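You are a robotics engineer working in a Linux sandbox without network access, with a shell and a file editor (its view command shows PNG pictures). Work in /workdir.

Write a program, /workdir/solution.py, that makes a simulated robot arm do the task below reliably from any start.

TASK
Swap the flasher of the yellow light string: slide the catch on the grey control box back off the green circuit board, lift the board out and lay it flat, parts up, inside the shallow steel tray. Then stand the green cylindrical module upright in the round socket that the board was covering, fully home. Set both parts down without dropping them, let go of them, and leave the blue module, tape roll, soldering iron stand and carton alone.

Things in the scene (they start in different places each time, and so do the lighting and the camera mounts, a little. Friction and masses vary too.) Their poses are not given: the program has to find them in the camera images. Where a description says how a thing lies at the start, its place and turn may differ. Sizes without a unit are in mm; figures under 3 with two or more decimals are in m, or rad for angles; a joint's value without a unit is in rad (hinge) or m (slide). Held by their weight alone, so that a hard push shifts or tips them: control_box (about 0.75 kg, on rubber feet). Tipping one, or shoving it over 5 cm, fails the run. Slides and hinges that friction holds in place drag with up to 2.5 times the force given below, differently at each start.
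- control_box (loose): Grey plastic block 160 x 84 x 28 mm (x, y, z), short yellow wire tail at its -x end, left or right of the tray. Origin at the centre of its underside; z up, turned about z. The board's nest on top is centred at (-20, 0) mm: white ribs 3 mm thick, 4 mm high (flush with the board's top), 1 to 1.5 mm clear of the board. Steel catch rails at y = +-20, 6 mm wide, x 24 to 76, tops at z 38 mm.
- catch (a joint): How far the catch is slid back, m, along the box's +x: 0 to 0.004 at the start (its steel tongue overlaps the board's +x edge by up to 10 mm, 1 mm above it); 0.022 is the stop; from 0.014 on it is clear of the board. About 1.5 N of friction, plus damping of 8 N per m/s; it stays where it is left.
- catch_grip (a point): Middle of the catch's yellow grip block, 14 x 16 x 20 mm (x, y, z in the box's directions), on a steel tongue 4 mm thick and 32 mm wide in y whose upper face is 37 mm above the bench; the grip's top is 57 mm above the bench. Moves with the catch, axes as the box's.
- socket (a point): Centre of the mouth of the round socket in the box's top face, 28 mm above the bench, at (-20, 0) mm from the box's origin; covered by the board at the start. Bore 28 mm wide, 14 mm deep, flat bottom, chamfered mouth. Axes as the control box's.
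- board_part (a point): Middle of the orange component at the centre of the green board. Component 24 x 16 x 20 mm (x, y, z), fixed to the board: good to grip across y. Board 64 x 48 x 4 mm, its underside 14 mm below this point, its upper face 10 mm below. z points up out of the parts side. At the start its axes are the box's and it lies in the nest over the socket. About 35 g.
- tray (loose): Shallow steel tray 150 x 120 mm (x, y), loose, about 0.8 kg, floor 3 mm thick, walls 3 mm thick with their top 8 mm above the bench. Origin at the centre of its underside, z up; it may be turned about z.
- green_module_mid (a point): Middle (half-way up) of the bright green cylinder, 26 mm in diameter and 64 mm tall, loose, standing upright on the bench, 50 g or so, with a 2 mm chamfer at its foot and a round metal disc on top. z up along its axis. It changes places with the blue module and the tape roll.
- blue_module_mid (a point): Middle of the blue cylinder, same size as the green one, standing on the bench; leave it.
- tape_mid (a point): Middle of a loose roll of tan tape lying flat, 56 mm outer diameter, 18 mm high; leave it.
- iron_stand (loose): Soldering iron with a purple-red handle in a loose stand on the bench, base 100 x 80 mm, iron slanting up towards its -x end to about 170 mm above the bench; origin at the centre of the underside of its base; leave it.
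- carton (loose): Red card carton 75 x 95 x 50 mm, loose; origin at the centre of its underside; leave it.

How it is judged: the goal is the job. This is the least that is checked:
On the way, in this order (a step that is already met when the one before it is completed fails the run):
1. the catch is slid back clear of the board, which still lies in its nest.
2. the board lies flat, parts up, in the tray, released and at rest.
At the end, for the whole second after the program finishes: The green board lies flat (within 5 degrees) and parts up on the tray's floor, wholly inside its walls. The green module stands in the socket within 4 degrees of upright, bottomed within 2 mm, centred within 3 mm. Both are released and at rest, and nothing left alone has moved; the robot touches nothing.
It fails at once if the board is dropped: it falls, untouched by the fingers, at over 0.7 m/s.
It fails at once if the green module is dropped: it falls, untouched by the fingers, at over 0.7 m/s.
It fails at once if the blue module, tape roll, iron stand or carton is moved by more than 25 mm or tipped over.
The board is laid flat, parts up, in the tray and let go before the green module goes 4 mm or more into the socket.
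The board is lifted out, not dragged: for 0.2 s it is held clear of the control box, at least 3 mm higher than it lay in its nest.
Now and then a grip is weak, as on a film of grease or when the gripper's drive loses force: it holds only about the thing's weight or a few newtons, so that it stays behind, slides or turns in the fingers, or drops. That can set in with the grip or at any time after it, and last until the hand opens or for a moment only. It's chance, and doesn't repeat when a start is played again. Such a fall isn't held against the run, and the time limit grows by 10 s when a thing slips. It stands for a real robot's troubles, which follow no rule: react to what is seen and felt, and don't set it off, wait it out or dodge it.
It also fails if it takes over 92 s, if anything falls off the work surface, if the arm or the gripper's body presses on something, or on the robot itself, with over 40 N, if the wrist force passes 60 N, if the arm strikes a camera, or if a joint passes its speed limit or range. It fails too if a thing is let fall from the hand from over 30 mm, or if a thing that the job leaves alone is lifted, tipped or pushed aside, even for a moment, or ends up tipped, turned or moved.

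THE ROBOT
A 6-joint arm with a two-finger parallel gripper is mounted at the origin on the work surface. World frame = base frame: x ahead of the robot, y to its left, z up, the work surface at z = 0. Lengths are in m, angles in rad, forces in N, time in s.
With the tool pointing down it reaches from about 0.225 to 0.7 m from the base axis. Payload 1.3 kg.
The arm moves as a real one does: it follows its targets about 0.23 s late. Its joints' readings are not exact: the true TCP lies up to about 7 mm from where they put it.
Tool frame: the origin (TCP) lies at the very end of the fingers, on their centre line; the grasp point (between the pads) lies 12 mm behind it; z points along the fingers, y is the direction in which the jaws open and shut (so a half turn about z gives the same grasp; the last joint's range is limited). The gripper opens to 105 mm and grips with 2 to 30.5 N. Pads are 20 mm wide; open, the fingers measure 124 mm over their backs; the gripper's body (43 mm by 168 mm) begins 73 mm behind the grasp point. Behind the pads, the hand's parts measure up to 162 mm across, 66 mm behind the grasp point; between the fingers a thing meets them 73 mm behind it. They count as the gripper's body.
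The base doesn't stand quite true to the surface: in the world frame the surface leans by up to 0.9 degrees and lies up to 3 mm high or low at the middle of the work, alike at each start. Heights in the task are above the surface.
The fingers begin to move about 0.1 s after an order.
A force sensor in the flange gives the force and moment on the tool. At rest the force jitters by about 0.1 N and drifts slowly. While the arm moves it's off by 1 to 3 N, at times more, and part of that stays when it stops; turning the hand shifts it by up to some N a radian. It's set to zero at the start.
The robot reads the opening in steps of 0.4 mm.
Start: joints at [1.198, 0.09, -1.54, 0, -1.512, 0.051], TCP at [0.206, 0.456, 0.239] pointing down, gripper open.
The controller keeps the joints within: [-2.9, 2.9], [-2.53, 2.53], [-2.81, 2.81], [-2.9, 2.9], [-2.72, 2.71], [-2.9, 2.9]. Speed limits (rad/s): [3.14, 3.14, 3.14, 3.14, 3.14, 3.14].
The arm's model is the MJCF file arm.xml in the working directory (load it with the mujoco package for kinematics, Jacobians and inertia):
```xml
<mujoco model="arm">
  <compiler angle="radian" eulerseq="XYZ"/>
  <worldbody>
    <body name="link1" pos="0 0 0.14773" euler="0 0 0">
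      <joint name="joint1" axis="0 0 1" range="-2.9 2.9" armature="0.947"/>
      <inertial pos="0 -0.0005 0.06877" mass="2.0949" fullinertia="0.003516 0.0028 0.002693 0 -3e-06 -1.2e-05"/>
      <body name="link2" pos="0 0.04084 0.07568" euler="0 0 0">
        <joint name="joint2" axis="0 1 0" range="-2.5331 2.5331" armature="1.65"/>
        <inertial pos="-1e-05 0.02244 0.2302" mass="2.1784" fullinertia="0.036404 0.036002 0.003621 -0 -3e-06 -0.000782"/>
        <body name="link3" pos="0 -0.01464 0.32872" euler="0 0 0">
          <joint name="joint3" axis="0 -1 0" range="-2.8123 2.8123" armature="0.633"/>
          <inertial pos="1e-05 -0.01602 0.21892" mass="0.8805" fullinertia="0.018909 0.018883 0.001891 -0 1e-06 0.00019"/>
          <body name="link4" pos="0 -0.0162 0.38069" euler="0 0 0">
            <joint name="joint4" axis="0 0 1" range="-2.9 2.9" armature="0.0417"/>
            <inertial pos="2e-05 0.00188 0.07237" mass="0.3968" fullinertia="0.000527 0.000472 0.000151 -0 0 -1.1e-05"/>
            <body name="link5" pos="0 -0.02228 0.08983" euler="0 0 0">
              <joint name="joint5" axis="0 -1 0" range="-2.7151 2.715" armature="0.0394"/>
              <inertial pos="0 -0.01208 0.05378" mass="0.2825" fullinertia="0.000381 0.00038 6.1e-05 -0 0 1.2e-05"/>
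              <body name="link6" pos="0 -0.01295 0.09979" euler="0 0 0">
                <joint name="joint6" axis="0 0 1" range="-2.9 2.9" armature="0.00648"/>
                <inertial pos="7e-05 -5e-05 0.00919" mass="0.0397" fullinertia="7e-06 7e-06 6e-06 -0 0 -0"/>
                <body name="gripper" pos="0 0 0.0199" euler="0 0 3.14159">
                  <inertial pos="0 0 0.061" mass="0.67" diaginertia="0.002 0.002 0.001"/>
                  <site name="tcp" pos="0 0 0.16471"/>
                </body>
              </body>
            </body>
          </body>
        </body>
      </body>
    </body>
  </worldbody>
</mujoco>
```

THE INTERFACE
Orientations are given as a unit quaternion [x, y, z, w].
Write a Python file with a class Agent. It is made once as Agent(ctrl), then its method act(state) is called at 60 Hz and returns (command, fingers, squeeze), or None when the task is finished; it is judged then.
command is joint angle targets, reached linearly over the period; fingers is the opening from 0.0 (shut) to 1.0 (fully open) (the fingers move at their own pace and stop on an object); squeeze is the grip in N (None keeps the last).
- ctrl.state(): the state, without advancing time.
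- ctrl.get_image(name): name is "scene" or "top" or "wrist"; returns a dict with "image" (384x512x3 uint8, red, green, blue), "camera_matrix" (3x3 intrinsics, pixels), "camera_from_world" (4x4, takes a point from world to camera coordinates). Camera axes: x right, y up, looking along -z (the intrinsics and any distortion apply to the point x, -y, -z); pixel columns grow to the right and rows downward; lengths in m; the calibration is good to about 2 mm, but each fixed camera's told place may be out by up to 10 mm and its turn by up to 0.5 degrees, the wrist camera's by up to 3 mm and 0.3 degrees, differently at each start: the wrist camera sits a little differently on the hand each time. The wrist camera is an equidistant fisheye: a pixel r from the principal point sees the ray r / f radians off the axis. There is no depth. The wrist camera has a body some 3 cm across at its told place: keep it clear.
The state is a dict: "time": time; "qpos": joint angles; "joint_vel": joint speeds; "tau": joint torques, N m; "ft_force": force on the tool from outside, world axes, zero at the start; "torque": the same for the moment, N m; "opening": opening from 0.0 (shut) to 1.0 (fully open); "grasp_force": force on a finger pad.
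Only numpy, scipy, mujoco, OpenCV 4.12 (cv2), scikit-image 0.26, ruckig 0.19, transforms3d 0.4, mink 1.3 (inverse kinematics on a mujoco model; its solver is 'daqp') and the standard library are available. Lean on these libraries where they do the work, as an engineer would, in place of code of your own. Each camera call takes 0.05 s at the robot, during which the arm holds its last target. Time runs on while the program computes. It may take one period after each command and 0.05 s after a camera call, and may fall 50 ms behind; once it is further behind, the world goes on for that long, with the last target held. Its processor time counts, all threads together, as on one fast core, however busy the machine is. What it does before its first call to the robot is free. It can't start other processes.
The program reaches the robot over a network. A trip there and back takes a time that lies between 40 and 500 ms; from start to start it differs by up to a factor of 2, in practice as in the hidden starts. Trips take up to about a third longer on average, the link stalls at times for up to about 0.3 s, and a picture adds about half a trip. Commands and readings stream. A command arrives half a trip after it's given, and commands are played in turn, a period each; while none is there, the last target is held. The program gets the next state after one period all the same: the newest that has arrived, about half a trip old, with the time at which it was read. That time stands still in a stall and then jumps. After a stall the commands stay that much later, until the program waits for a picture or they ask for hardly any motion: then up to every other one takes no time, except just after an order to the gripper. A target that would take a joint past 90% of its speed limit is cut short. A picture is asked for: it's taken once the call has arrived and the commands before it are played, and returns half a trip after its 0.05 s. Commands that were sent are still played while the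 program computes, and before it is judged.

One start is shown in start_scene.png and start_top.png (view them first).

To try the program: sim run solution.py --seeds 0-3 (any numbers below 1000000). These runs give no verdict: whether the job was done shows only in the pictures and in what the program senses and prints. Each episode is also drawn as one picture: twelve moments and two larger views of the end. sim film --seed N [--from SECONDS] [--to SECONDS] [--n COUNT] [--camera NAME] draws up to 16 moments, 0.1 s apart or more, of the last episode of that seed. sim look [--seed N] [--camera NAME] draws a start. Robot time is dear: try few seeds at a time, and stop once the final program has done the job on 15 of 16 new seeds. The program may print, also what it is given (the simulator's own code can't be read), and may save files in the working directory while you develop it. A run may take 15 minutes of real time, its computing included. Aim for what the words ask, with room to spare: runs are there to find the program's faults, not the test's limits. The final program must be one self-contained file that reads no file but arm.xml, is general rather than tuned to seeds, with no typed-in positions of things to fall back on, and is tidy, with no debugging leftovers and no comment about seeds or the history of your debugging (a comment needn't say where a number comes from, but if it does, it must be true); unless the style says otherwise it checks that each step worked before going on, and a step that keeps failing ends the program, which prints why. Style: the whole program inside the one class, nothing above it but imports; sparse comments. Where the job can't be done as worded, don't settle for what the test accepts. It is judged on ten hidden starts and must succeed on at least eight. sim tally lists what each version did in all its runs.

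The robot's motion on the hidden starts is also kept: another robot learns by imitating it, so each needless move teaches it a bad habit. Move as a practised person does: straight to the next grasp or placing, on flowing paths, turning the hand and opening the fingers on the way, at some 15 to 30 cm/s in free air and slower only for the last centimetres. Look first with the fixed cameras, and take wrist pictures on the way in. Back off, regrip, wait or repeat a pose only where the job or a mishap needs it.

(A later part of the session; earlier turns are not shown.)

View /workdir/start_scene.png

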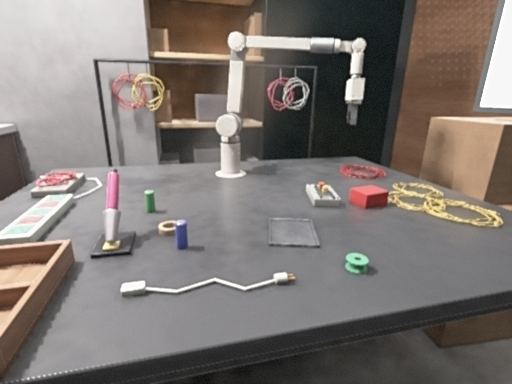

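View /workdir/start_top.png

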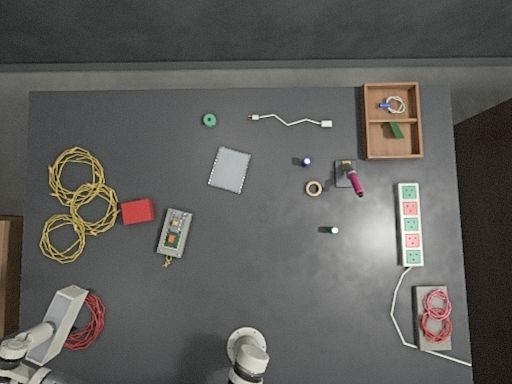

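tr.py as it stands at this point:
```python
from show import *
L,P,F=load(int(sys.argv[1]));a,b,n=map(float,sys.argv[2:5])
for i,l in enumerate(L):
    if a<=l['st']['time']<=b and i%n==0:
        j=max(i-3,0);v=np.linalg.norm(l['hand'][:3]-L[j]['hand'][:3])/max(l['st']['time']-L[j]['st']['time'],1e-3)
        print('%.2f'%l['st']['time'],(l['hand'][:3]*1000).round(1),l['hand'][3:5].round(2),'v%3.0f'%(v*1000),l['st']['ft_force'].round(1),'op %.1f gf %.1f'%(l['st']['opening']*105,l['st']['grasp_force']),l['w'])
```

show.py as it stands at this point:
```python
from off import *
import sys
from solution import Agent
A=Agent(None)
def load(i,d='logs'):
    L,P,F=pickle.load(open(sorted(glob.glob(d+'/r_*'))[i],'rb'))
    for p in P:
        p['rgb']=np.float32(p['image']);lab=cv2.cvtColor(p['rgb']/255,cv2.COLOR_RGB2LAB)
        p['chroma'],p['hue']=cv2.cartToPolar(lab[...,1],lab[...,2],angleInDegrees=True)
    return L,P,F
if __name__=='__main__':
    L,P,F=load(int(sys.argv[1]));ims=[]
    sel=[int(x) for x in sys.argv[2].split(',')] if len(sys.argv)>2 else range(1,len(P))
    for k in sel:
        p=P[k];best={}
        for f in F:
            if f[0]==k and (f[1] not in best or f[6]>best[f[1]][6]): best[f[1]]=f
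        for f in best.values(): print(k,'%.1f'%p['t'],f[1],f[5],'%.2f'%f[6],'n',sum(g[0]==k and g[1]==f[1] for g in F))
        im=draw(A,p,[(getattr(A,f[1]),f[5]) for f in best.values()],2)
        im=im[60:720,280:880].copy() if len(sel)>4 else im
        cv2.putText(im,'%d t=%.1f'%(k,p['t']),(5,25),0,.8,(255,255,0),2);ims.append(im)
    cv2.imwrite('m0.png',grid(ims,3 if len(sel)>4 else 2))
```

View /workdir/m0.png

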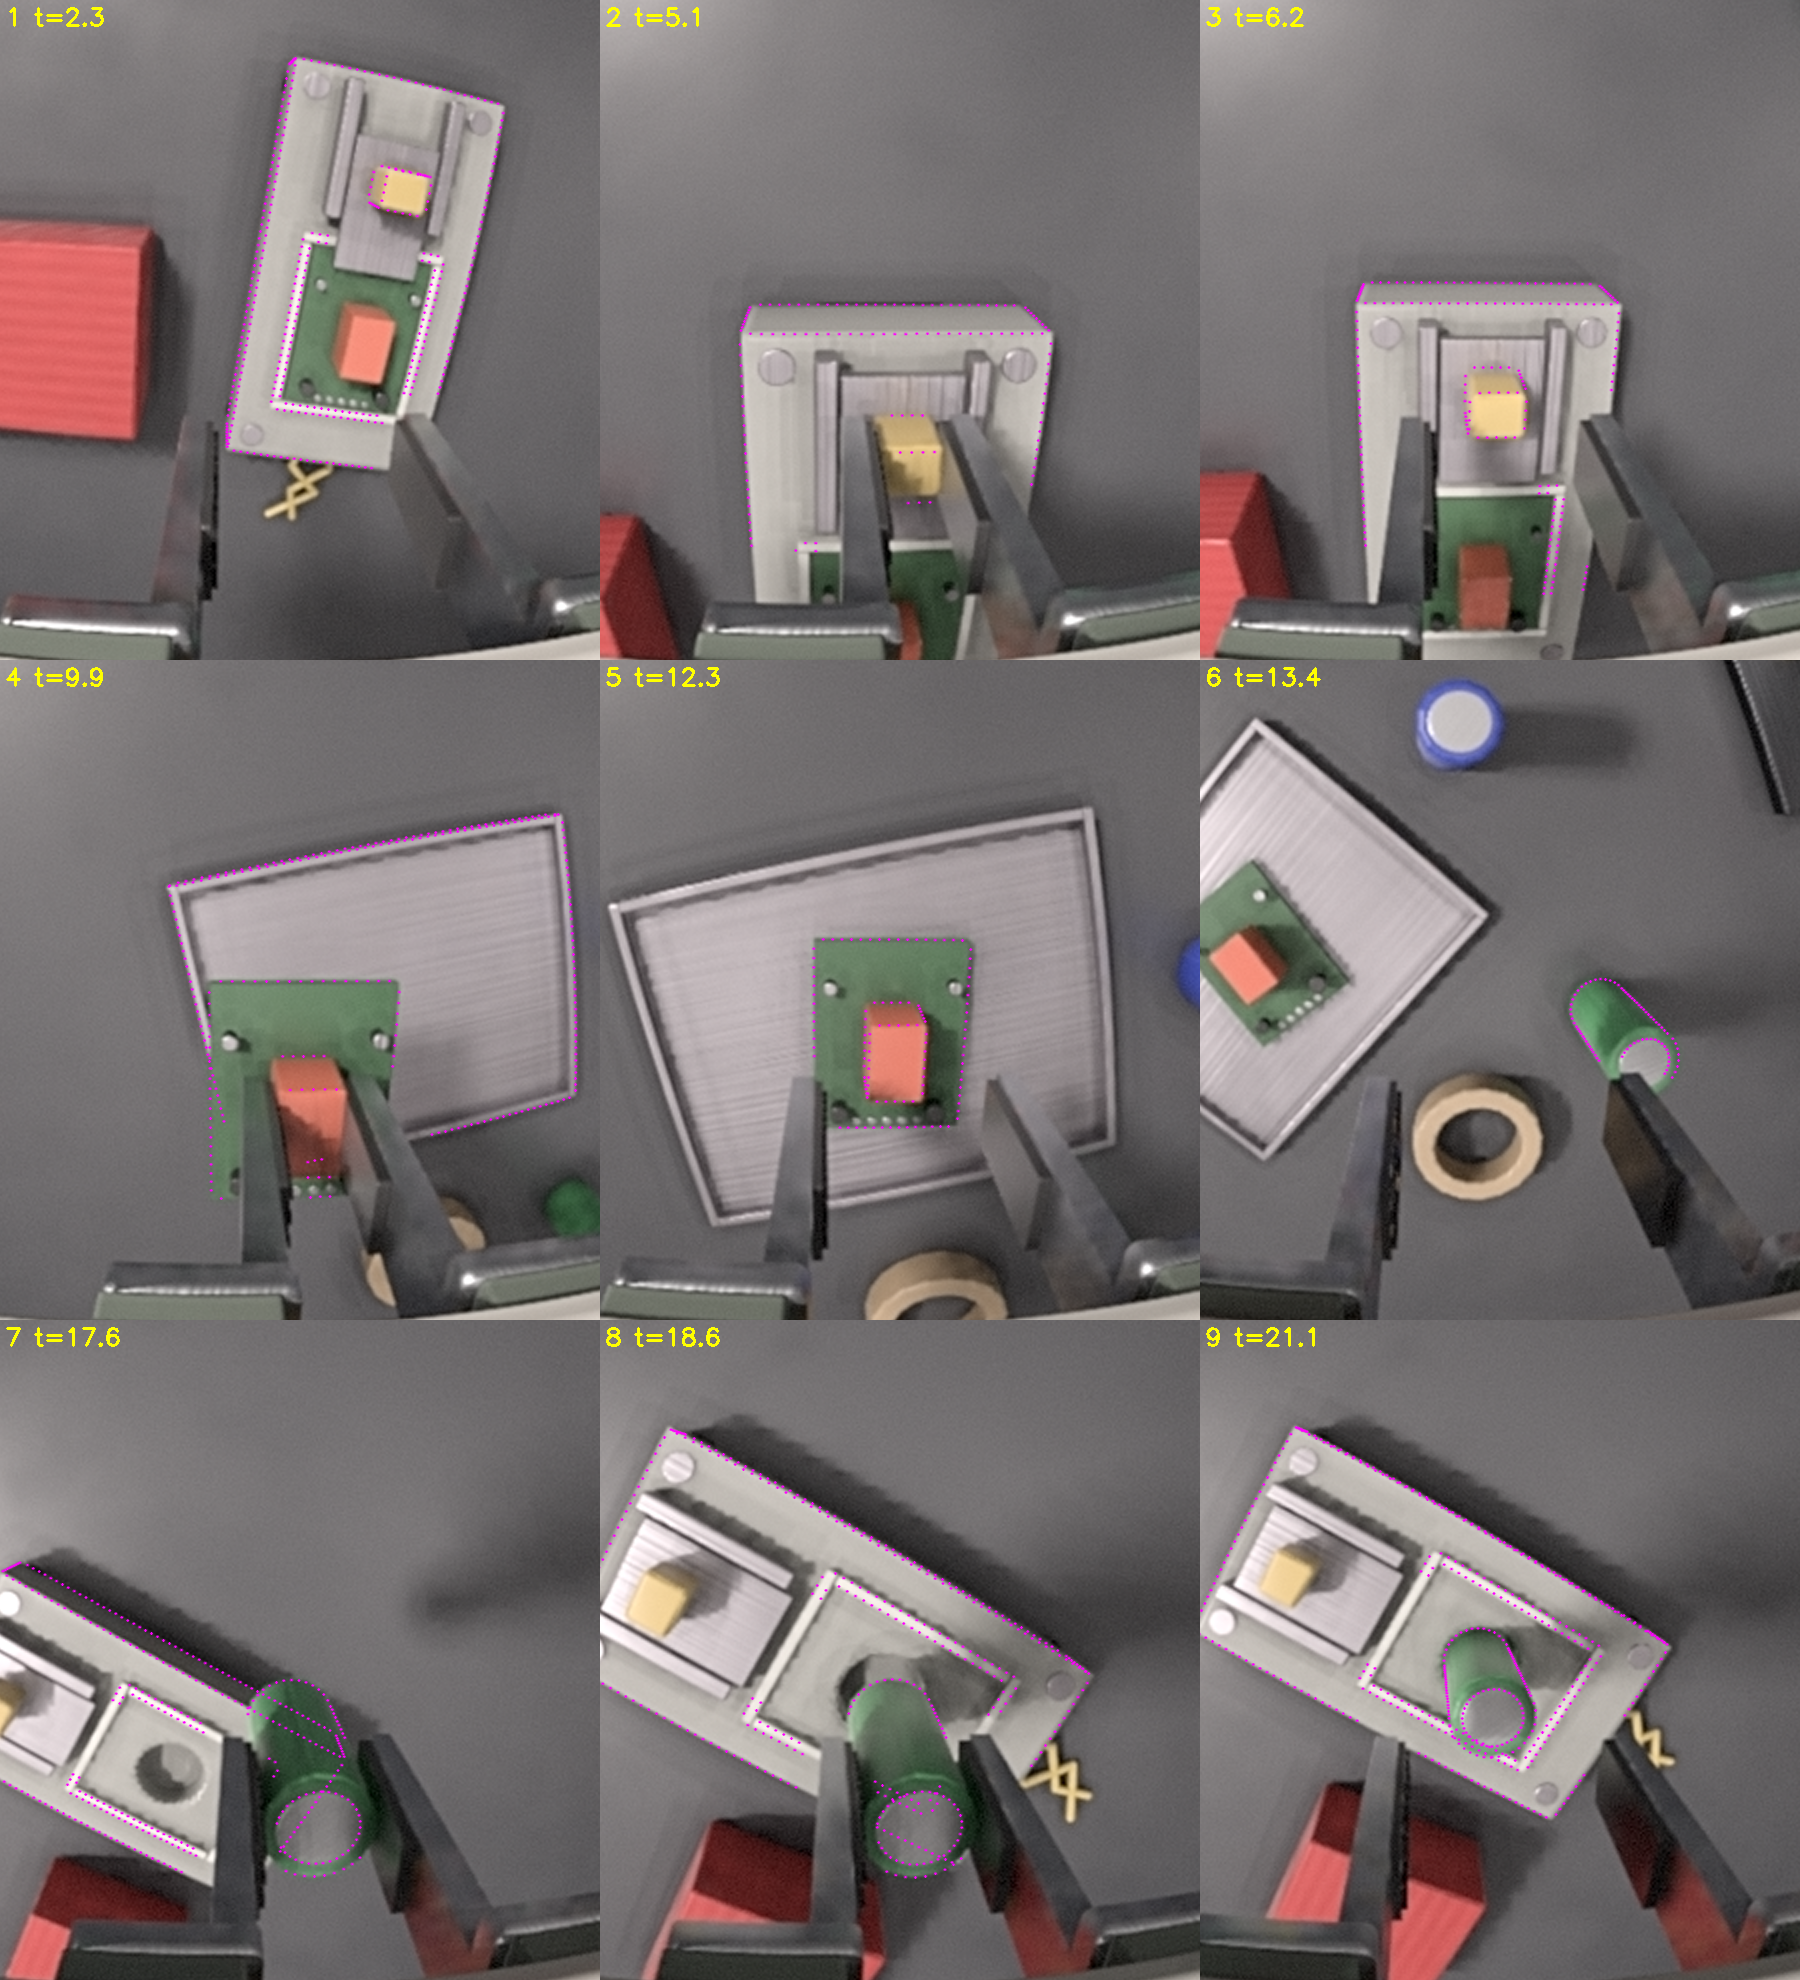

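```bash
cd /workdir; python tr.py 0 0 30 8; cat > t9.py <<'E'
from show import *
L,P,F=load(0)
for k in (7,8,9):
    f=[f for f in F if f[0]==k and f[1]=='module_edges'][-1];p=P[k];pose=f[5]
    rs=np.arange(.007,.016,.00025);t=np.linspace(0,6.28,60)
    pts=np.stack([np.outer(rs,np.cos(t)),np.outer(rs,np.sin(t)),np.full((len(rs),60),.0325)],-1)
    v=A.sample(p['rgb'],A.project(p,A.at(pose,pts)))
    print(k,(np.gradient(v.mean(1)@np.array(A.GREEN))).round(0),(np.gradient(v.mean(1)[:,0])).round(0),sep='\n')
print((rs*1000).round(2))
E
python t9.py
```

```text
0.00 [205.3 455.2 237.2] [1.15 0.  ] v  0 [0. 0. 0.] op 105.0 gf 0.0 find_box/fit/fit
0.41 [205.3 455.2 237.2] [1.15 0.  ] v  0 [-0.1  0.   0.1] op 105.0 gf 0.0 find_tray
0.54 [205.3 455.2 237.2] [1.15 0.  ] v  0 [-0.1 -0.  -0.1] op 98.7 gf 0.0 find_tray
0.68 [206.9 454.7 237.2] [1.14 0.  ] v 26 [-0.6  0.3 -0.5] op 71.0 gf 0.0 find_tray
0.81 [216.9 450.5 234.9] [ 1.12 -0.  ] v113 [-1.   0.6 -1.3] op 47.0 gf 0.0 find_tray
0.94 [237.8 440.9 230.1] [ 1.07 -0.  ] v201 [-0.9 -0.2 -0.2] op 44.0 gf 0.0 find_tray/fit/fit
1.07 [266.  428.1 222.1] [ 1.   -0.01] v253 [-0.7  0.1 -0.9] op 44.0 gf 0.0 open_catch/wait/tick
1.21 [297.  413.5 212. ] [ 0.92 -0.  ] v273 [-0.3 -0.7 -0.1] op 44.0 gf 0.0 open_catch/wait/tick
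1.34 [328.  397.1 199.5] [0.85 0.  ] v279 [ 0.  -0.8  0.3] op 44.0 gf 0.0 open_catch/wait/tick
1.48 [360.2 382.  189.4] [0.77 0.  ] v277 [ 0.3 -0.7 -0.8] op 44.0 gf 0.0 open_catch/wait/tick
1.61 [392.6 367.  179.5] [0.69 0.  ] v278 [-0.9 -1.   0.8] op 44.0 gf 0.0 open_catch/wait/tick
1.74 [425.1 351.9 169.5] [0.61 0.  ] v279 [ 0.7 -1.7  0.2] op 44.0 gf 0.0 open_catch/wait/tick
1.88 [457.6 336.8 159.6] [0.53 0.  ] v279 [ 0.4 -0.9 -1.4] op 44.0 gf 0.0 open_catch/wait/tick
2.01 [490.1 321.7 149.6] [0.45 0.  ] v279 [-0.5 -0.  -0.9] op 44.0 gf 0.0 open_catch/wait/tick
2.14 [522.7 306.6 139.7] [0.37 0.  ] v279 [-0.7 -1.2 -0. ] op 44.0 gf 0.0 open_catch/wait/tick
2.27 [555.9 291.9 129.8] [ 0.29 -0.  ] v284 [ 0.9 -0.5 -0.7] op 44.0 gf 0.0 open_catch/wait/tick
2.52 [609.1 266.3 112.5] [ 0.16 -0.  ] v177 [-0.1 -1.6 -0.3] op 44.0 gf 0.0 open_catch/find_grip/find_grip/fit/fit
2.66 [623.4 259.2 107.8] [ 0.12 -0.  ] v119 [ 0.1 -1.3 -1.2] op 44.0 gf 0.0 open_catch/close/arrive/wait/tick
2.79 [635.  254.  103.9] [ 0.1 -0. ] v 85 [ 0.6 -2.2 -0.3] op 37.7 gf 0.0 open_catch/close/arrive/wait/tick
2.92 [639.4 253.6  97.9] [ 0.09 -0.  ] v 60 [-0.1 -1.3 -0.5] op 36.2 gf 0.0 open_catch/close/arrive/wait/tick
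3.06 [642.5 255.2  87.6] [ 0.08 -0.  ] v 88 [-0.1 -1.4  0.1] op 35.9 gf 0.0 open_catch/close/arrive/wait/tick
3.19 [642.2 256.6  70.6] [ 0.08 -0.  ] v141 [-0.1 -1.4 -0.8] op 35.9 gf 0.0 open_catch/close/arrive/wait/tick
3.33 [640.7 257.   53.9] [0.09 0.  ] v109 [-0.  -1.6 -0.5] op 35.9 gf 0.0 open_catch/close/arrive/tick
3.46 [640.3 257.4  45.9] [0.09 0.  ] v 40 [-0.  -1.4 -0.4] op 35.9 gf 0.0 open_catch/close/arrive/tick
3.59 [640.6 257.7  43.7] [ 0.09 -0.  ] v 10 [ 0.3 -1.4 -0.2] op 35.9 gf 0.0 open_catch/close
3.73 [640.6 257.8  43. ] [ 0.09 -0.  ] v  4 [-0.1 -1.1 -0.2] op 23.7 gf 0.0 open_catch/close
3.86 [640.6 257.6  42.8] [ 0.09 -0.  ] v  0 [-0.7 -1.9  0.5] op 15.9 gf 14.0 open_catch/arrive/wait/tick
3.99 [640.6 257.6  42.8] [ 0.09 -0.  ] v  0 [-0.4 -2.3  0.7] op 15.9 gf 14.0 open_catch/arrive/wait/tick
4.12 [640.7 257.7  42.6] [ 0.09 -0.  ] v  3 [-2.9 -3.1  6.7] op 15.9 gf 14.0 open_catch/arrive/wait/tick
4.26 [643.1 258.   42.6] [0.09 0.  ] v 28 [-2.6 -5.7  6.3] op 15.9 gf 14.0 open_catch/arrive/wait/tick
4.39 [648.5 258.4  42.6] [0.09 0.  ] v 44 [-3.4 -6.4  6.3] op 15.9 gf 14.0 open_catch/arrive/tick
4.53 [653.4 258.8  42.6] [0.09 0.  ] v 30 [-2.8 -6.1  6.9] op 15.9 gf 14.0 open_catch/arrive/tick
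4.66 [655.5 259.   42.6] [0.09 0.  ] v 11 [-2.8 -5.4  6.4] op 15.9 gf 14.0 open_catch/arrive/tick
4.79 [656.1 259.1  42.6] [0.09 0.  ] v  3 [-2.9 -5.3  6.2] op 15.9 gf 14.0 open_catch/arrive/tick
4.92 [656.3 259.1  42.6] [0.09 0.  ] v  1 [-2.8 -5.2  6.1] op 15.9 gf 14.0 open_catch/arrive/tick
5.06 [656.4 259.1  42.6] [0.09 0.  ] v  0 [-2.9 -5.4  6.1] op 15.9 gf 14.0 open_catch/sight_box/fit/fit
5.31 [656.4 259.1  42.6] [0.09 0.  ] v  0 [-2.8 -5.4  6.1] op 15.9 gf 14.0 open_catch/release
5.44 [656.4 259.1  42.6] [0.09 0.  ] v  0 [-2.8 -5.3  6.3] op 15.9 gf 14.0 open_catch/release
5.58 [655.7 259.3  40.2] [0.09 0.  ] v 19 [ 0.3 -1.5 -0.5] op 32.2 gf 0.0 open_catch/rise/wait/tick
5.71 [655.6 259.3  39.6] [0.09 0.  ] v  1 [ 0.5 -1.1 -0.3] op 35.9 gf 0.0 open_catch/rise/wait/tick
5.84 [656.1 259.6  41.1] [0.09 0.  ] v 16 [ 0.2 -1.7 -0.7] op 35.9 gf 0.0 open_catch/rise/wait/tick
5.97 [655.3 259.3  46.8] [0.09 0.01] v 69 [ 0.6 -0.9 -1.7] op 35.9 gf 0.0 open_catch/rise/wait/tick
6.11 [656.5 259.6  64.2] [0.09 0.  ] v146 [ 0.2 -1.3 -0.2] op 35.9 gf 0.0 open_catch/rise/wait/tick
6.36 [657.7 259.5  85.5] [ 0.09 -0.  ] v 33 [ 0.3 -1.  -1.2] op 35.9 gf 0.0 open_catch/find_grip/find_grip/fit/fit
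6.49 [657.3 259.2  87.2] [0.09 0.  ] v  9 [ 0.3 -1.3 -0.8] op 35.9 gf 0.0 move_board/wait/tick
6.62 [657.2 259.1  87.9] [0.09 0.  ] v  6 [ 0.2 -0.6 -0.8] op 35.9 gf 0.0 move_board/wait/tick
6.76 [656.5 258.8  89.3] [ 0.09 -0.  ] v 19 [ 1.2 -0.6 -0.2] op 35.9 gf 0.0 move_board/wait/tick
6.89 [646.6 256.5  83.1] [ 0.08 -0.  ] v116 [ 1.2 -1.3 -1. ] op 35.9 gf 0.0 move_board/wait/tick
7.03 [628.6 255.   73.1] [ 0.08 -0.  ] v168 [ 1.2 -2.  -0.7] op 35.9 gf 0.0 move_board/lay_board/pick/close/arrive/wait/tick
7.16 [608.5 253.6  62.2] [ 0.08 -0.  ] v168 [ 0.4 -1.3 -0.4] op 35.9 gf 0.0 move_board/lay_board/pick/close/arrive/wait/tick
7.29 [594.  252.4  51.9] [ 0.08 -0.  ] v116 [-0.4 -1.7 -0.7] op 35.9 gf 0.0 move_board/lay_board/pick/close/arrive/wait/tick
7.42 [587.3 251.9  43.7] [ 0.08 -0.  ] v 75 [ 0.2 -1.1 -0.6] op 35.9 gf 0.0 move_board/lay_board/pick/close/arrive/tick
7.56 [584.4 252.3  39.3] [ 0.08 -0.  ] v 28 [ 0.8 -1.5 -0.5] op 35.9 gf 0.0 move_board/lay_board/pick/close/arrive/tick
7.69 [583.2 252.7  37.8] [ 0.08 -0.  ] v 11 [ 0.5 -1.3 -0.3] op 35.9 gf 0.0 move_board/lay_board/pick/close
7.83 [582.7 252.9  37.2] [ 0.08 -0.  ] v  5 [ 0.5 -1.3 -0.1] op 23.7 gf 0.0 move_board/lay_board/pick/close
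7.96 [582.6 253.   37.1] [ 0.08 -0.  ] v  1 [ 0.8 -1.6 -0. ] op 15.9 gf 14.0 move_board/lay_board/carry/tick
8.09 [582.5 253.   37.1] [ 0.08 -0.  ] v  0 [ 0.8 -1.5  0.5] op 15.9 gf 14.0 move_board/lay_board/carry/tick
8.22 [582.4 253.1  37.2] [ 0.08 -0.  ] v  2 [ 0.5 -1.4 -1.1] op 15.9 gf 14.0 move_board/lay_board/carry/tick
8.36 [581.3 252.5  41. ] [0.08 0.  ] v 47 [ 3.6 -1.  -1.9] op 15.9 gf 14.0 move_board/lay_board/carry/wait/tick
8.49 [580.  252.   53.1] [0.08 0.01] v115 [ 0.1 -1.6 -2.1] op 15.9 gf 14.0 move_board/lay_board/carry/wait/tick
8.62 [581.4 252.4  69. ] [0.08 0.  ] v108 [ 0.2 -0.5 -0.9] op 15.9 gf 14.0 move_board/lay_board/carry/wait/tick
8.76 [584.2 244.2  78.8] [ 0.09 -0.01] v118 [ 0.4 -0.  -0.9] op 15.9 gf 14.0 move_board/lay_board/carry/wait/tick
8.89 [586.  220.8  81.2] [ 0.08 -0.  ] v210 [ 0.4 -0.6 -1.1] op 15.9 gf 14.0 move_board/lay_board/carry/wait/tick
9.03 [588.3 188.5  81.2] [ 0.08 -0.  ] v254 [ 1.  -0.4 -1.3] op 15.9 gf 14.0 move_board/lay_board/carry/wait/tick
9.16 [591.4 153.   81.6] [ 0.08 -0.  ] v272 [ 0.5 -0.8 -1. ] op 15.9 gf 14.0 move_board/lay_board/carry/wait/tick
9.29 [594.5 116.3  81.7] [ 0.08 -0.  ] v277 [-0.4 -1.  -0.6] op 15.9 gf 14.0 move_board/lay_board/carry/wait/tick
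9.43 [597.5  79.3  81.8] [ 0.08 -0.  ] v279 [-0.8 -0.8 -0.4] op 15.9 gf 14.0 move_board/lay_board/carry/wait/tick
9.56 [600.4  42.2  81.9] [ 0.08 -0.  ] v279 [ 0.6 -2.1 -0.1] op 15.9 gf 14.0 move_board/lay_board/carry/wait/tick
9.69 [602.1   4.9  82.1] [ 0.08 -0.  ] v279 [-0.4 -1.7 -0.5] op 15.9 gf 14.0 move_board/lay_board/carry/wait/tick
9.82 [605.4 -32.1  83.8] [ 0.08 -0.  ] v279 [ 0.2 -1.3 -0.8] op 15.9 gf 14.0 move_board/lay_board/carry/wait/tick
10.07 [609.8 -94.1  75.8] [ 0.08 -0.  ] v240 [ 0.8 -0.8 -1.1] op 15.9 gf 14.0 move_board/lay_board/find_held/find_held/fit/fit
10.21 [ 610.8 -110.5   67.5] [ 0.08 -0.  ] v106 [-0.  -1.3 -0.9] op 15.9 gf 14.0 move_board/lay_board/set_down/set_down/tick
10.34 [ 611.9 -118.3   59.3] [ 0.08 -0.  ] v 79 [-0.3 -1.6 -0.9] op 15.9 gf 14.0 move_board/lay_board/set_down/set_down/tick
10.47 [ 612.3 -121.3   52.6] [0.08 0.  ] v 45 [-0.4 -1.7 -0.8] op 15.9 gf 14.0 move_board/lay_board/set_down/set_down/tick
10.61 [ 614.3 -121.6   46.7] [ 0.08 -0.  ] v 52 [ 0.3 -1.5 -0.6] op 15.9 gf 14.0 move_board/lay_board/set_down/set_down/tick
10.74 [ 615.8 -121.9   37.1] [ 0.08 -0.01] v 87 [ 0.7 -1.2 -0.7] op 15.9 gf 14.0 move_board/lay_board/set_down/set_down/tick
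10.88 [ 614.4 -121.6   23.7] [ 0.08 -0.  ] v100 [ 0.4 -1.6 -0.9] op 15.9 gf 14.0 move_board/lay_board/set_down/set_down/tick
11.01 [ 613.6 -120.9   14.7] [0.08 0.  ] v 51 [ 0.9 -1.2 -1. ] op 15.9 gf 14.0 move_board/lay_board/set_down/set_down/tick
11.14 [ 613.8 -120.5   11.3] [ 0.08 -0.  ] v 18 [ 0.6 -1.5 -1. ] op 15.9 gf 14.0 move_board/lay_board/set_down/set_down/tick
11.28 [ 613.9 -120.3    9.7] [ 0.08 -0.  ] v 12 [ 0.  -1.3 -0.9] op 15.9 gf 14.0 move_board/lay_board/set_down/set_down/tick
11.41 [ 613.9 -120.2    8.5] [ 0.08 -0.  ] v  6 [-0.2 -1.2  1.2] op 15.9 gf 14.0 move_board/lay_board/set_down/set_down/tick
11.54 [ 614.4 -120.3    8.4] [ 0.08 -0.  ] v  4 [-0.9 -1.4  3.8] op 15.9 gf 14.0 move_board/lay_board/release
11.68 [ 614.1 -120.2    7.5] [ 0.08 -0.  ] v 20 [-0.1 -1.7 -0.4] op 22.2 gf 0.0 move_board/lay_board/release
11.81 [ 613.7 -120.1    6.9] [ 0.08 -0.  ] v  1 [-0.1 -1.3 -0.8] op 38.5 gf 0.0 move_board/lay_board/rise/wait/tick
11.94 [ 613.1 -120.1    6.9] [0.08 0.  ] v  5 [ 0.1 -0.9 -0.5] op 39.9 gf 0.0 move_board/lay_board/rise/wait/tick
12.07 [ 610.8 -119.7    7.4] [0.08 0.01] v 27 [ 0.5 -1.9 -1.7] op 39.9 gf 0.0 move_board/lay_board/rise/wait/tick
12.21 [ 609.8 -119.6   20.4] [0.08 0.01] v142 [-0.6 -1.2 -1. ] op 39.9 gf 0.0 move_board/lay_board/rise/wait/tick
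12.46 [ 613.6 -120.1   69. ] [0.08 0.  ] v196 [ 0.2 -1.6 -1.1] op 39.9 gf 0.0 move_board/find_board/fit/fit
12.59 [ 613.6 -120.1   83.8] [0.08 0.  ] v 89 [ 0.1 -0.9 -1.7] op 39.9 gf 0.0 move_module/wait/tick
12.72 [ 613.5 -120.1   94.2] [0.08 0.  ] v 72 [ 0.4 -1.1 -0.7] op 46.2 gf 0.0 move_module/wait/tick
12.86 [ 613.  -120.1  100.1] [ 0.07 -0.  ] v 35 [-0.  -0.7 -1.6] op 51.8 gf 0.0 move_module/wait/tick
12.99 [ 609.7 -125.5  104.5] [ 0.01 -0.  ] v 79 [ 0.6 -0.3 -0.4] op 52.1 gf 0.0 move_module/wait/tick
13.12 [ 598.4 -138.1  105.2] [-0.1 -0. ] v145 [-0.  -1.7  0. ] op 52.1 gf 0.0 move_module/wait/tick
13.26 [ 583.4 -155.5  105.7] [-0.26 -0.  ] v181 [-0.8 -2.2 -1.5] op 52.1 gf 0.0 move_module/wait/tick
13.39 [ 566.7 -174.7  106.2] [-0.44 -0.  ] v194 [-0.4 -1.7 -0.5] op 52.1 gf 0.0 move_module/wait/tick
13.64 [ 537.2 -208.2  106.9] [-0.75 -0.  ] v137 [ 0.3 -2.2 -0.3] op 52.1 gf 0.0 move_module/seat_module/module_grasp/best_pose
13.78 [ 529.1 -217.3  107.2] [-0.84 -0.  ] v 86 [-0.2 -2.4  0.4] op 52.1 gf 0.0 move_module/seat_module/pick/close/arrive/wait/tick
13.91 [ 522.5 -224.5  107.1] [-0.91 -0.  ] v 62 [-0.3 -2.  -0.7] op 52.1 gf 0.0 move_module/seat_module/pick/close/arrive/wait/tick
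14.04 [ 519.3 -227.5  103.3] [-0.94 -0.  ] v 52 [-1.  -1.5 -0.2] op 52.1 gf 0.0 move_module/seat_module/pick/close/arrive/wait/tick
14.18 [ 518.2 -228.5   94.2] [-0.96 -0.01] v 88 [-0.2 -2.3  0.5] op 52.1 gf 0.0 move_module/seat_module/pick/close/arrive/wait/tick
14.31 [ 517.  -228.7   76.2] [-0.96 -0.  ] v147 [-0.2 -1.7 -0.5] op 52.1 gf 0.0 move_module/seat_module/pick/close/arrive/wait/tick
14.44 [ 516.  -228.7   56.5] [-0.96 -0.  ] v145 [-0.8 -1.6 -0.7] op 52.1 gf 0.0 move_module/seat_module/pick/close/arrive/wait/tick
14.57 [ 515.3 -228.6   40.3] [-0.96  0.  ] v105 [-1.1 -2.3 -0.6] op 52.1 gf 0.0 move_module/seat_module/pick/close/arrive/tick
14.71 [ 515.2 -228.6   32.3] [-0.96  0.  ] v 40 [-1.  -1.7 -0.5] op 52.1 gf 0.0 move_module/seat_module/pick/close/arrive/tick
14.84 [ 515.6 -228.8   30.1] [-0.96 -0.  ] v 11 [-1.  -2.5 -0.5] op 52.1 gf 0.0 move_module/seat_module/pick/close
14.97 [ 515.7 -228.9   29.3] [-0.96 -0.  ] v  4 [-1.  -2.1 -0.1] op 39.6 gf 0.0 move_module/seat_module/pick/close
15.11 [ 515.7 -228.9   29.1] [-0.96 -0.  ] v  0 [-0.9 -2.1  0.3] op 25.5 gf 14.0 move_module/seat_module/pick/close
15.24 [ 515.7 -228.9   29.1] [-0.96 -0.  ] v  0 [-1.3 -2.2  1.1] op 25.5 gf 14.0 move_module/seat_module/carry/tick
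15.38 [ 515.8 -228.9   29.1] [-0.96 -0.  ] v  0 [-1.1 -2.1  1.2] op 25.5 gf 14.0 move_module/seat_module/carry/tick
15.51 [ 515.  -228.6   29.1] [-0.96  0.  ] v 17 [ 0.2 -2.2  0.3] op 25.5 gf 14.0 move_module/seat_module/carry/tick
15.64 [ 511.1 -227.1   34.9] [-0.96  0.01] v 86 [ 0.1 -1.7 -1.7] op 25.5 gf 14.0 move_module/seat_module/carry/wait/tick
15.78 [ 513.2 -227.9   57.5] [-0.96  0.01] v195 [-0.  -2.2 -1.5] op 25.5 gf 14.0 move_module/seat_module/carry/wait/tick
15.91 [ 514.3 -228.4   82.4] [-0.97  0.  ] v179 [ 0.  -2.  -1.6] op 25.5 gf 14.0 move_module/seat_module/carry/wait/tick
16.04 [ 515.3 -224.   101.8] [-0.97  0.  ] v142 [-1.5 -3.6 -1.3] op 25.5 gf 14.0 move_module/seat_module/carry/wait/tick
16.18 [ 520.3 -206.9  113.9] [-0.97 -0.  ] v185 [ 0.1 -3.8 -1.2] op 25.5 gf 14.0 move_module/seat_module/carry/wait/tick
16.31 [ 525.2 -178.   118.1] [-0.97 -0.01] v239 [-0.1 -3.1 -0.5] op 25.5 gf 14.0 move_module/seat_module/carry/wait/tick
16.44 [ 529.5 -143.4  119. ] [-0.97 -0.01] v268 [-1.1 -2.3 -0.9] op 25.5 gf 14.0 move_module/seat_module/carry/wait/tick
16.57 [ 534.5 -107.3  119.3] [-0.97 -0.01] v276 [-0.4 -2.4 -0.6] op 25.5 gf 14.0 move_module/seat_module/carry/wait/tick
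16.71 [539.7 -70.5 119.5] [-0.97 -0.01] v279 [-0.4 -3.5 -0. ] op 25.5 gf 14.0 move_module/seat_module/carry/wait/tick
16.84 [543.4 -33.6 119.6] [-0.97 -0.01] v278 [ 0.2 -1.4 -1.7] op 25.5 gf 14.0 move_module/seat_module/carry/wait/tick
16.98 [548.6   3.2 120.9] [-0.97 -0.01] v280 [-0.3 -2.3 -0.8] op 25.5 gf 14.0 move_module/seat_module/carry/wait/tick
17.11 [553.8  40.1 121.3] [-0.97 -0.01] v279 [ 0.2 -2.5 -0. ] op 25.5 gf 14.0 move_module/seat_module/carry/wait/tick
17.24 [558.9  77.  121.4] [-0.97 -0.02] v279 [-1.  -3.2 -1.9] op 25.5 gf 14.0 move_module/seat_module/carry/wait/tick
17.38 [564.1 113.9 121.6] [-0.97 -0.02] v280 [-0.1 -3.  -1.3] op 25.5 gf 14.0 move_module/seat_module/carry/wait/tick
17.51 [569.3 150.9 121.8] [-0.97 -0.02] v280 [-0.3 -2.8 -2. ] op 25.5 gf 14.0 move_module/seat_module/carry/wait/tick
17.76 [578.  215.  118.2] [-0.96 -0.02] v250 [ 0.6 -1.7 -0.9] op 25.5 gf 14.0 move_module/seat_module/find_held/find_held/fit/fit
17.89 [579.7 232.1 114.6] [-0.96 -0.02] v108 [-0.8 -2.5 -0.7] op 25.5 gf 14.0 move_module/seat_module/arrive/wait/tick
18.02 [581.3 243.6 111.8] [-0.96 -0.02] v 79 [-0.7 -2.9 -0.8] op 25.5 gf 14.0 move_module/seat_module/arrive/wait/tick
18.16 [581.1 249.3 109.3] [-0.96 -0.02] v 37 [-0.4 -3.3 -0.2] op 25.5 gf 14.0 move_module/seat_module/arrive/wait/tick
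18.29 [582.4 252.1 104.3] [-0.97 -0.02] v 60 [ 0.1 -1.4  0.2] op 25.5 gf 14.0 move_module/seat_module/arrive/wait/tick
18.43 [581.  252.2  90.1] [-0.97 -0.02] v117 [-0.8 -2.  -0.8] op 25.5 gf 14.0 move_module/seat_module/arrive/wait/tick
18.56 [579.6 251.9  78.4] [-0.97 -0.02] v 69 [-0.3 -1.7 -1. ] op 25.5 gf 14.0 move_module/seat_module/arrive/tick
18.81 [579.8 252.2  73.3] [-0.96 -0.02] v  6 [-0.4 -1.7 -0.8] op 25.5 gf 14.0 move_module/seat_module/sight_box/fit/fit
18.94 [579.7 252.2  72.8] [-0.96 -0.02] v  3 [-0.2 -1.9 -0.3] op 25.5 gf 14.0 move_module/seat_module/set_down/set_down/tick
19.07 [579.7 252.3  72.3] [-0.96 -0.02] v  7 [-0.3 -1.8 -0.7] op 25.5 gf 14.0 move_module/seat_module/set_down/set_down/tick
19.21 [579.9 252.6  70. ] [-0.96 -0.02] v 20 [-0.3 -2.  -0.5] op 25.5 gf 14.0 move_module/seat_module/set_down/set_down/tick
19.34 [580.6 253.   67.2] [-0.96 -0.02] v 23 [-0.5 -2.3  0. ] op 25.5 gf 14.0 move_module/seat_module/set_down/set_down/tick
19.48 [580.5 253.   63.3] [-0.96 -0.02] v 30 [-0.2 -2.3 -0.8] op 25.5 gf 14.0 move_module/seat_module/set_down/set_down/tick
19.61 [580.5 253.   59.2] [-0.96 -0.02] v 30 [-0.6 -2.2 -0.5] op 25.5 gf 14.0 move_module/seat_module/set_down/set_down/tick
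19.74 [580.5 253.   55.3] [-0.96 -0.02] v 30 [-0.1 -1.9 -0.1] op 25.5 gf 14.0 move_module/seat_module/set_down/set_down/tick
19.88 [580.5 253.   51.4] [-0.96 -0.02] v 29 [ 0.5 -1.8 -0.1] op 25.5 gf 14.0 move_module/seat_module/set_down/set_down/tick
20.01 [580.4 252.9  48.6] [-0.96 -0.02] v 16 [-0.3 -1.7 -0.1] op 25.5 gf 14.0 move_module/seat_module/set_down/set_down/tick
20.14 [580.9 253.1  48.2] [-0.96 -0.02] v  6 [-1.2 -2.5  2.2] op 25.5 gf 14.0 move_module/seat_module/release
20.27 [581.  253.2  47.7] [-0.96 -0.02] v 10 [-1.3 -2.  -0.3] op 29.2 gf 0.0 move_module/seat_module/release
20.41 [580.6 253.   46.9] [-0.96 -0.02] v  0 [-1.  -1.4 -0.1] op 46.2 gf 0.0 move_module/seat_module/wait/tick
20.54 [580.2 252.8  46.9] [-0.96 -0.02] v  5 [-0.4 -1.8 -0.2] op 48.1 gf 0.0 move_module/seat_module/wait/tick
20.68 [578.4 251.9  46.9] [-0.96 -0.02] v 23 [-0.5 -1.9 -0.3] op 48.1 gf 0.0 move_module/seat_module/wait/tick
20.81 [577.1 251.5  56.9] [-0.96 -0.02] v124 [-0.6 -2.2 -1.6] op 48.1 gf 0.0 move_module/seat_module/wait/tick
20.94 [579.3 253.1  80.8] [-0.96 -0.02] v190 [ 0.  -1.6 -0.2] op 48.1 gf 0.0 move_module/seat_module/wait/tick
21.19 [580.2 254.4 112.2] [-0.97 -0.02] v102 [-0.1 -1.5 -0.6] op 48.1 gf 0.0 move_module/find_module/fit/fit
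7
[ 1.  1.  1.  2.  3.  3.  4.  5.  6.  6.  6.  5.  4.  3.  2.  1. -0. -1. -2. -3. -3. -4. -4. -3. -3. -3. -2. -2. -2. -1. -1. -1. -1. -1. -1. -1.]
[ -1.  -1.  -1.  -1.  -1.  -3.  -6.  -9. -11. -10.  -7.  -4.  -2.  -1.  -1.  -1.  -1.  -1.   0.   1.   2.   2.  -0.  -1.  -2.  -2.  -1.  -0.   0.   1.   1.   0.   0.   1.   1.   1.]
8
[ 1.  1.  1.  2.  3.  3.  4.  5.  5.  5.  5.  4.  3.  2.  1.  0. -1. -2. -2. -3. -3. -3. -3. -3. -3. -2. -2. -2. -2. -1. -1. -1. -1. -1. -1. -1.]
[ -1.  -1.  -1.  -1.  -1.  -2.  -5.  -9. -11. -10.  -8.  -5.  -2.  -1.  -0.   0.  -0.  -0.   0.   1.   1.  -0.  -2.  -3.  -3.  -1.  -0.   0.   1.   1.   2.   2.   2.   2.   1.   1.]
9
[ 1.  2.  2.  3.  4.  4.  5.  6.  6.  7.  7.  6.  6.  5.  3.  2.  1. -1. -2. -3. -4. -5. -5. -5. -5. -5. -4. -4. -3. -3. -2. -2. -1. -1. -1. -1.]
[ 1.  1.  1.  1.  0. -1. -2. -5. -7. -9. -8. -7. -4. -2. -1. -1. -0. -0.  1.  2.  5.  7.  8.  8.  7.  5.  4.  3.  2.  2.  2.  2.  2.  2.  1.  1.]
[ 7.    7.25  7.5   7.75  8.    8.25  8.5   8.75  9.    9.25  9.5   9.75 10.   10.25 10.5  10.75 11.   11.25 11.5  11.75 12.   12.25 12.5  12.75 13.   13.25 13.5  13.75 14.   14.25 14.5  14.75 15.
 15.25 15.5  15.75]
```

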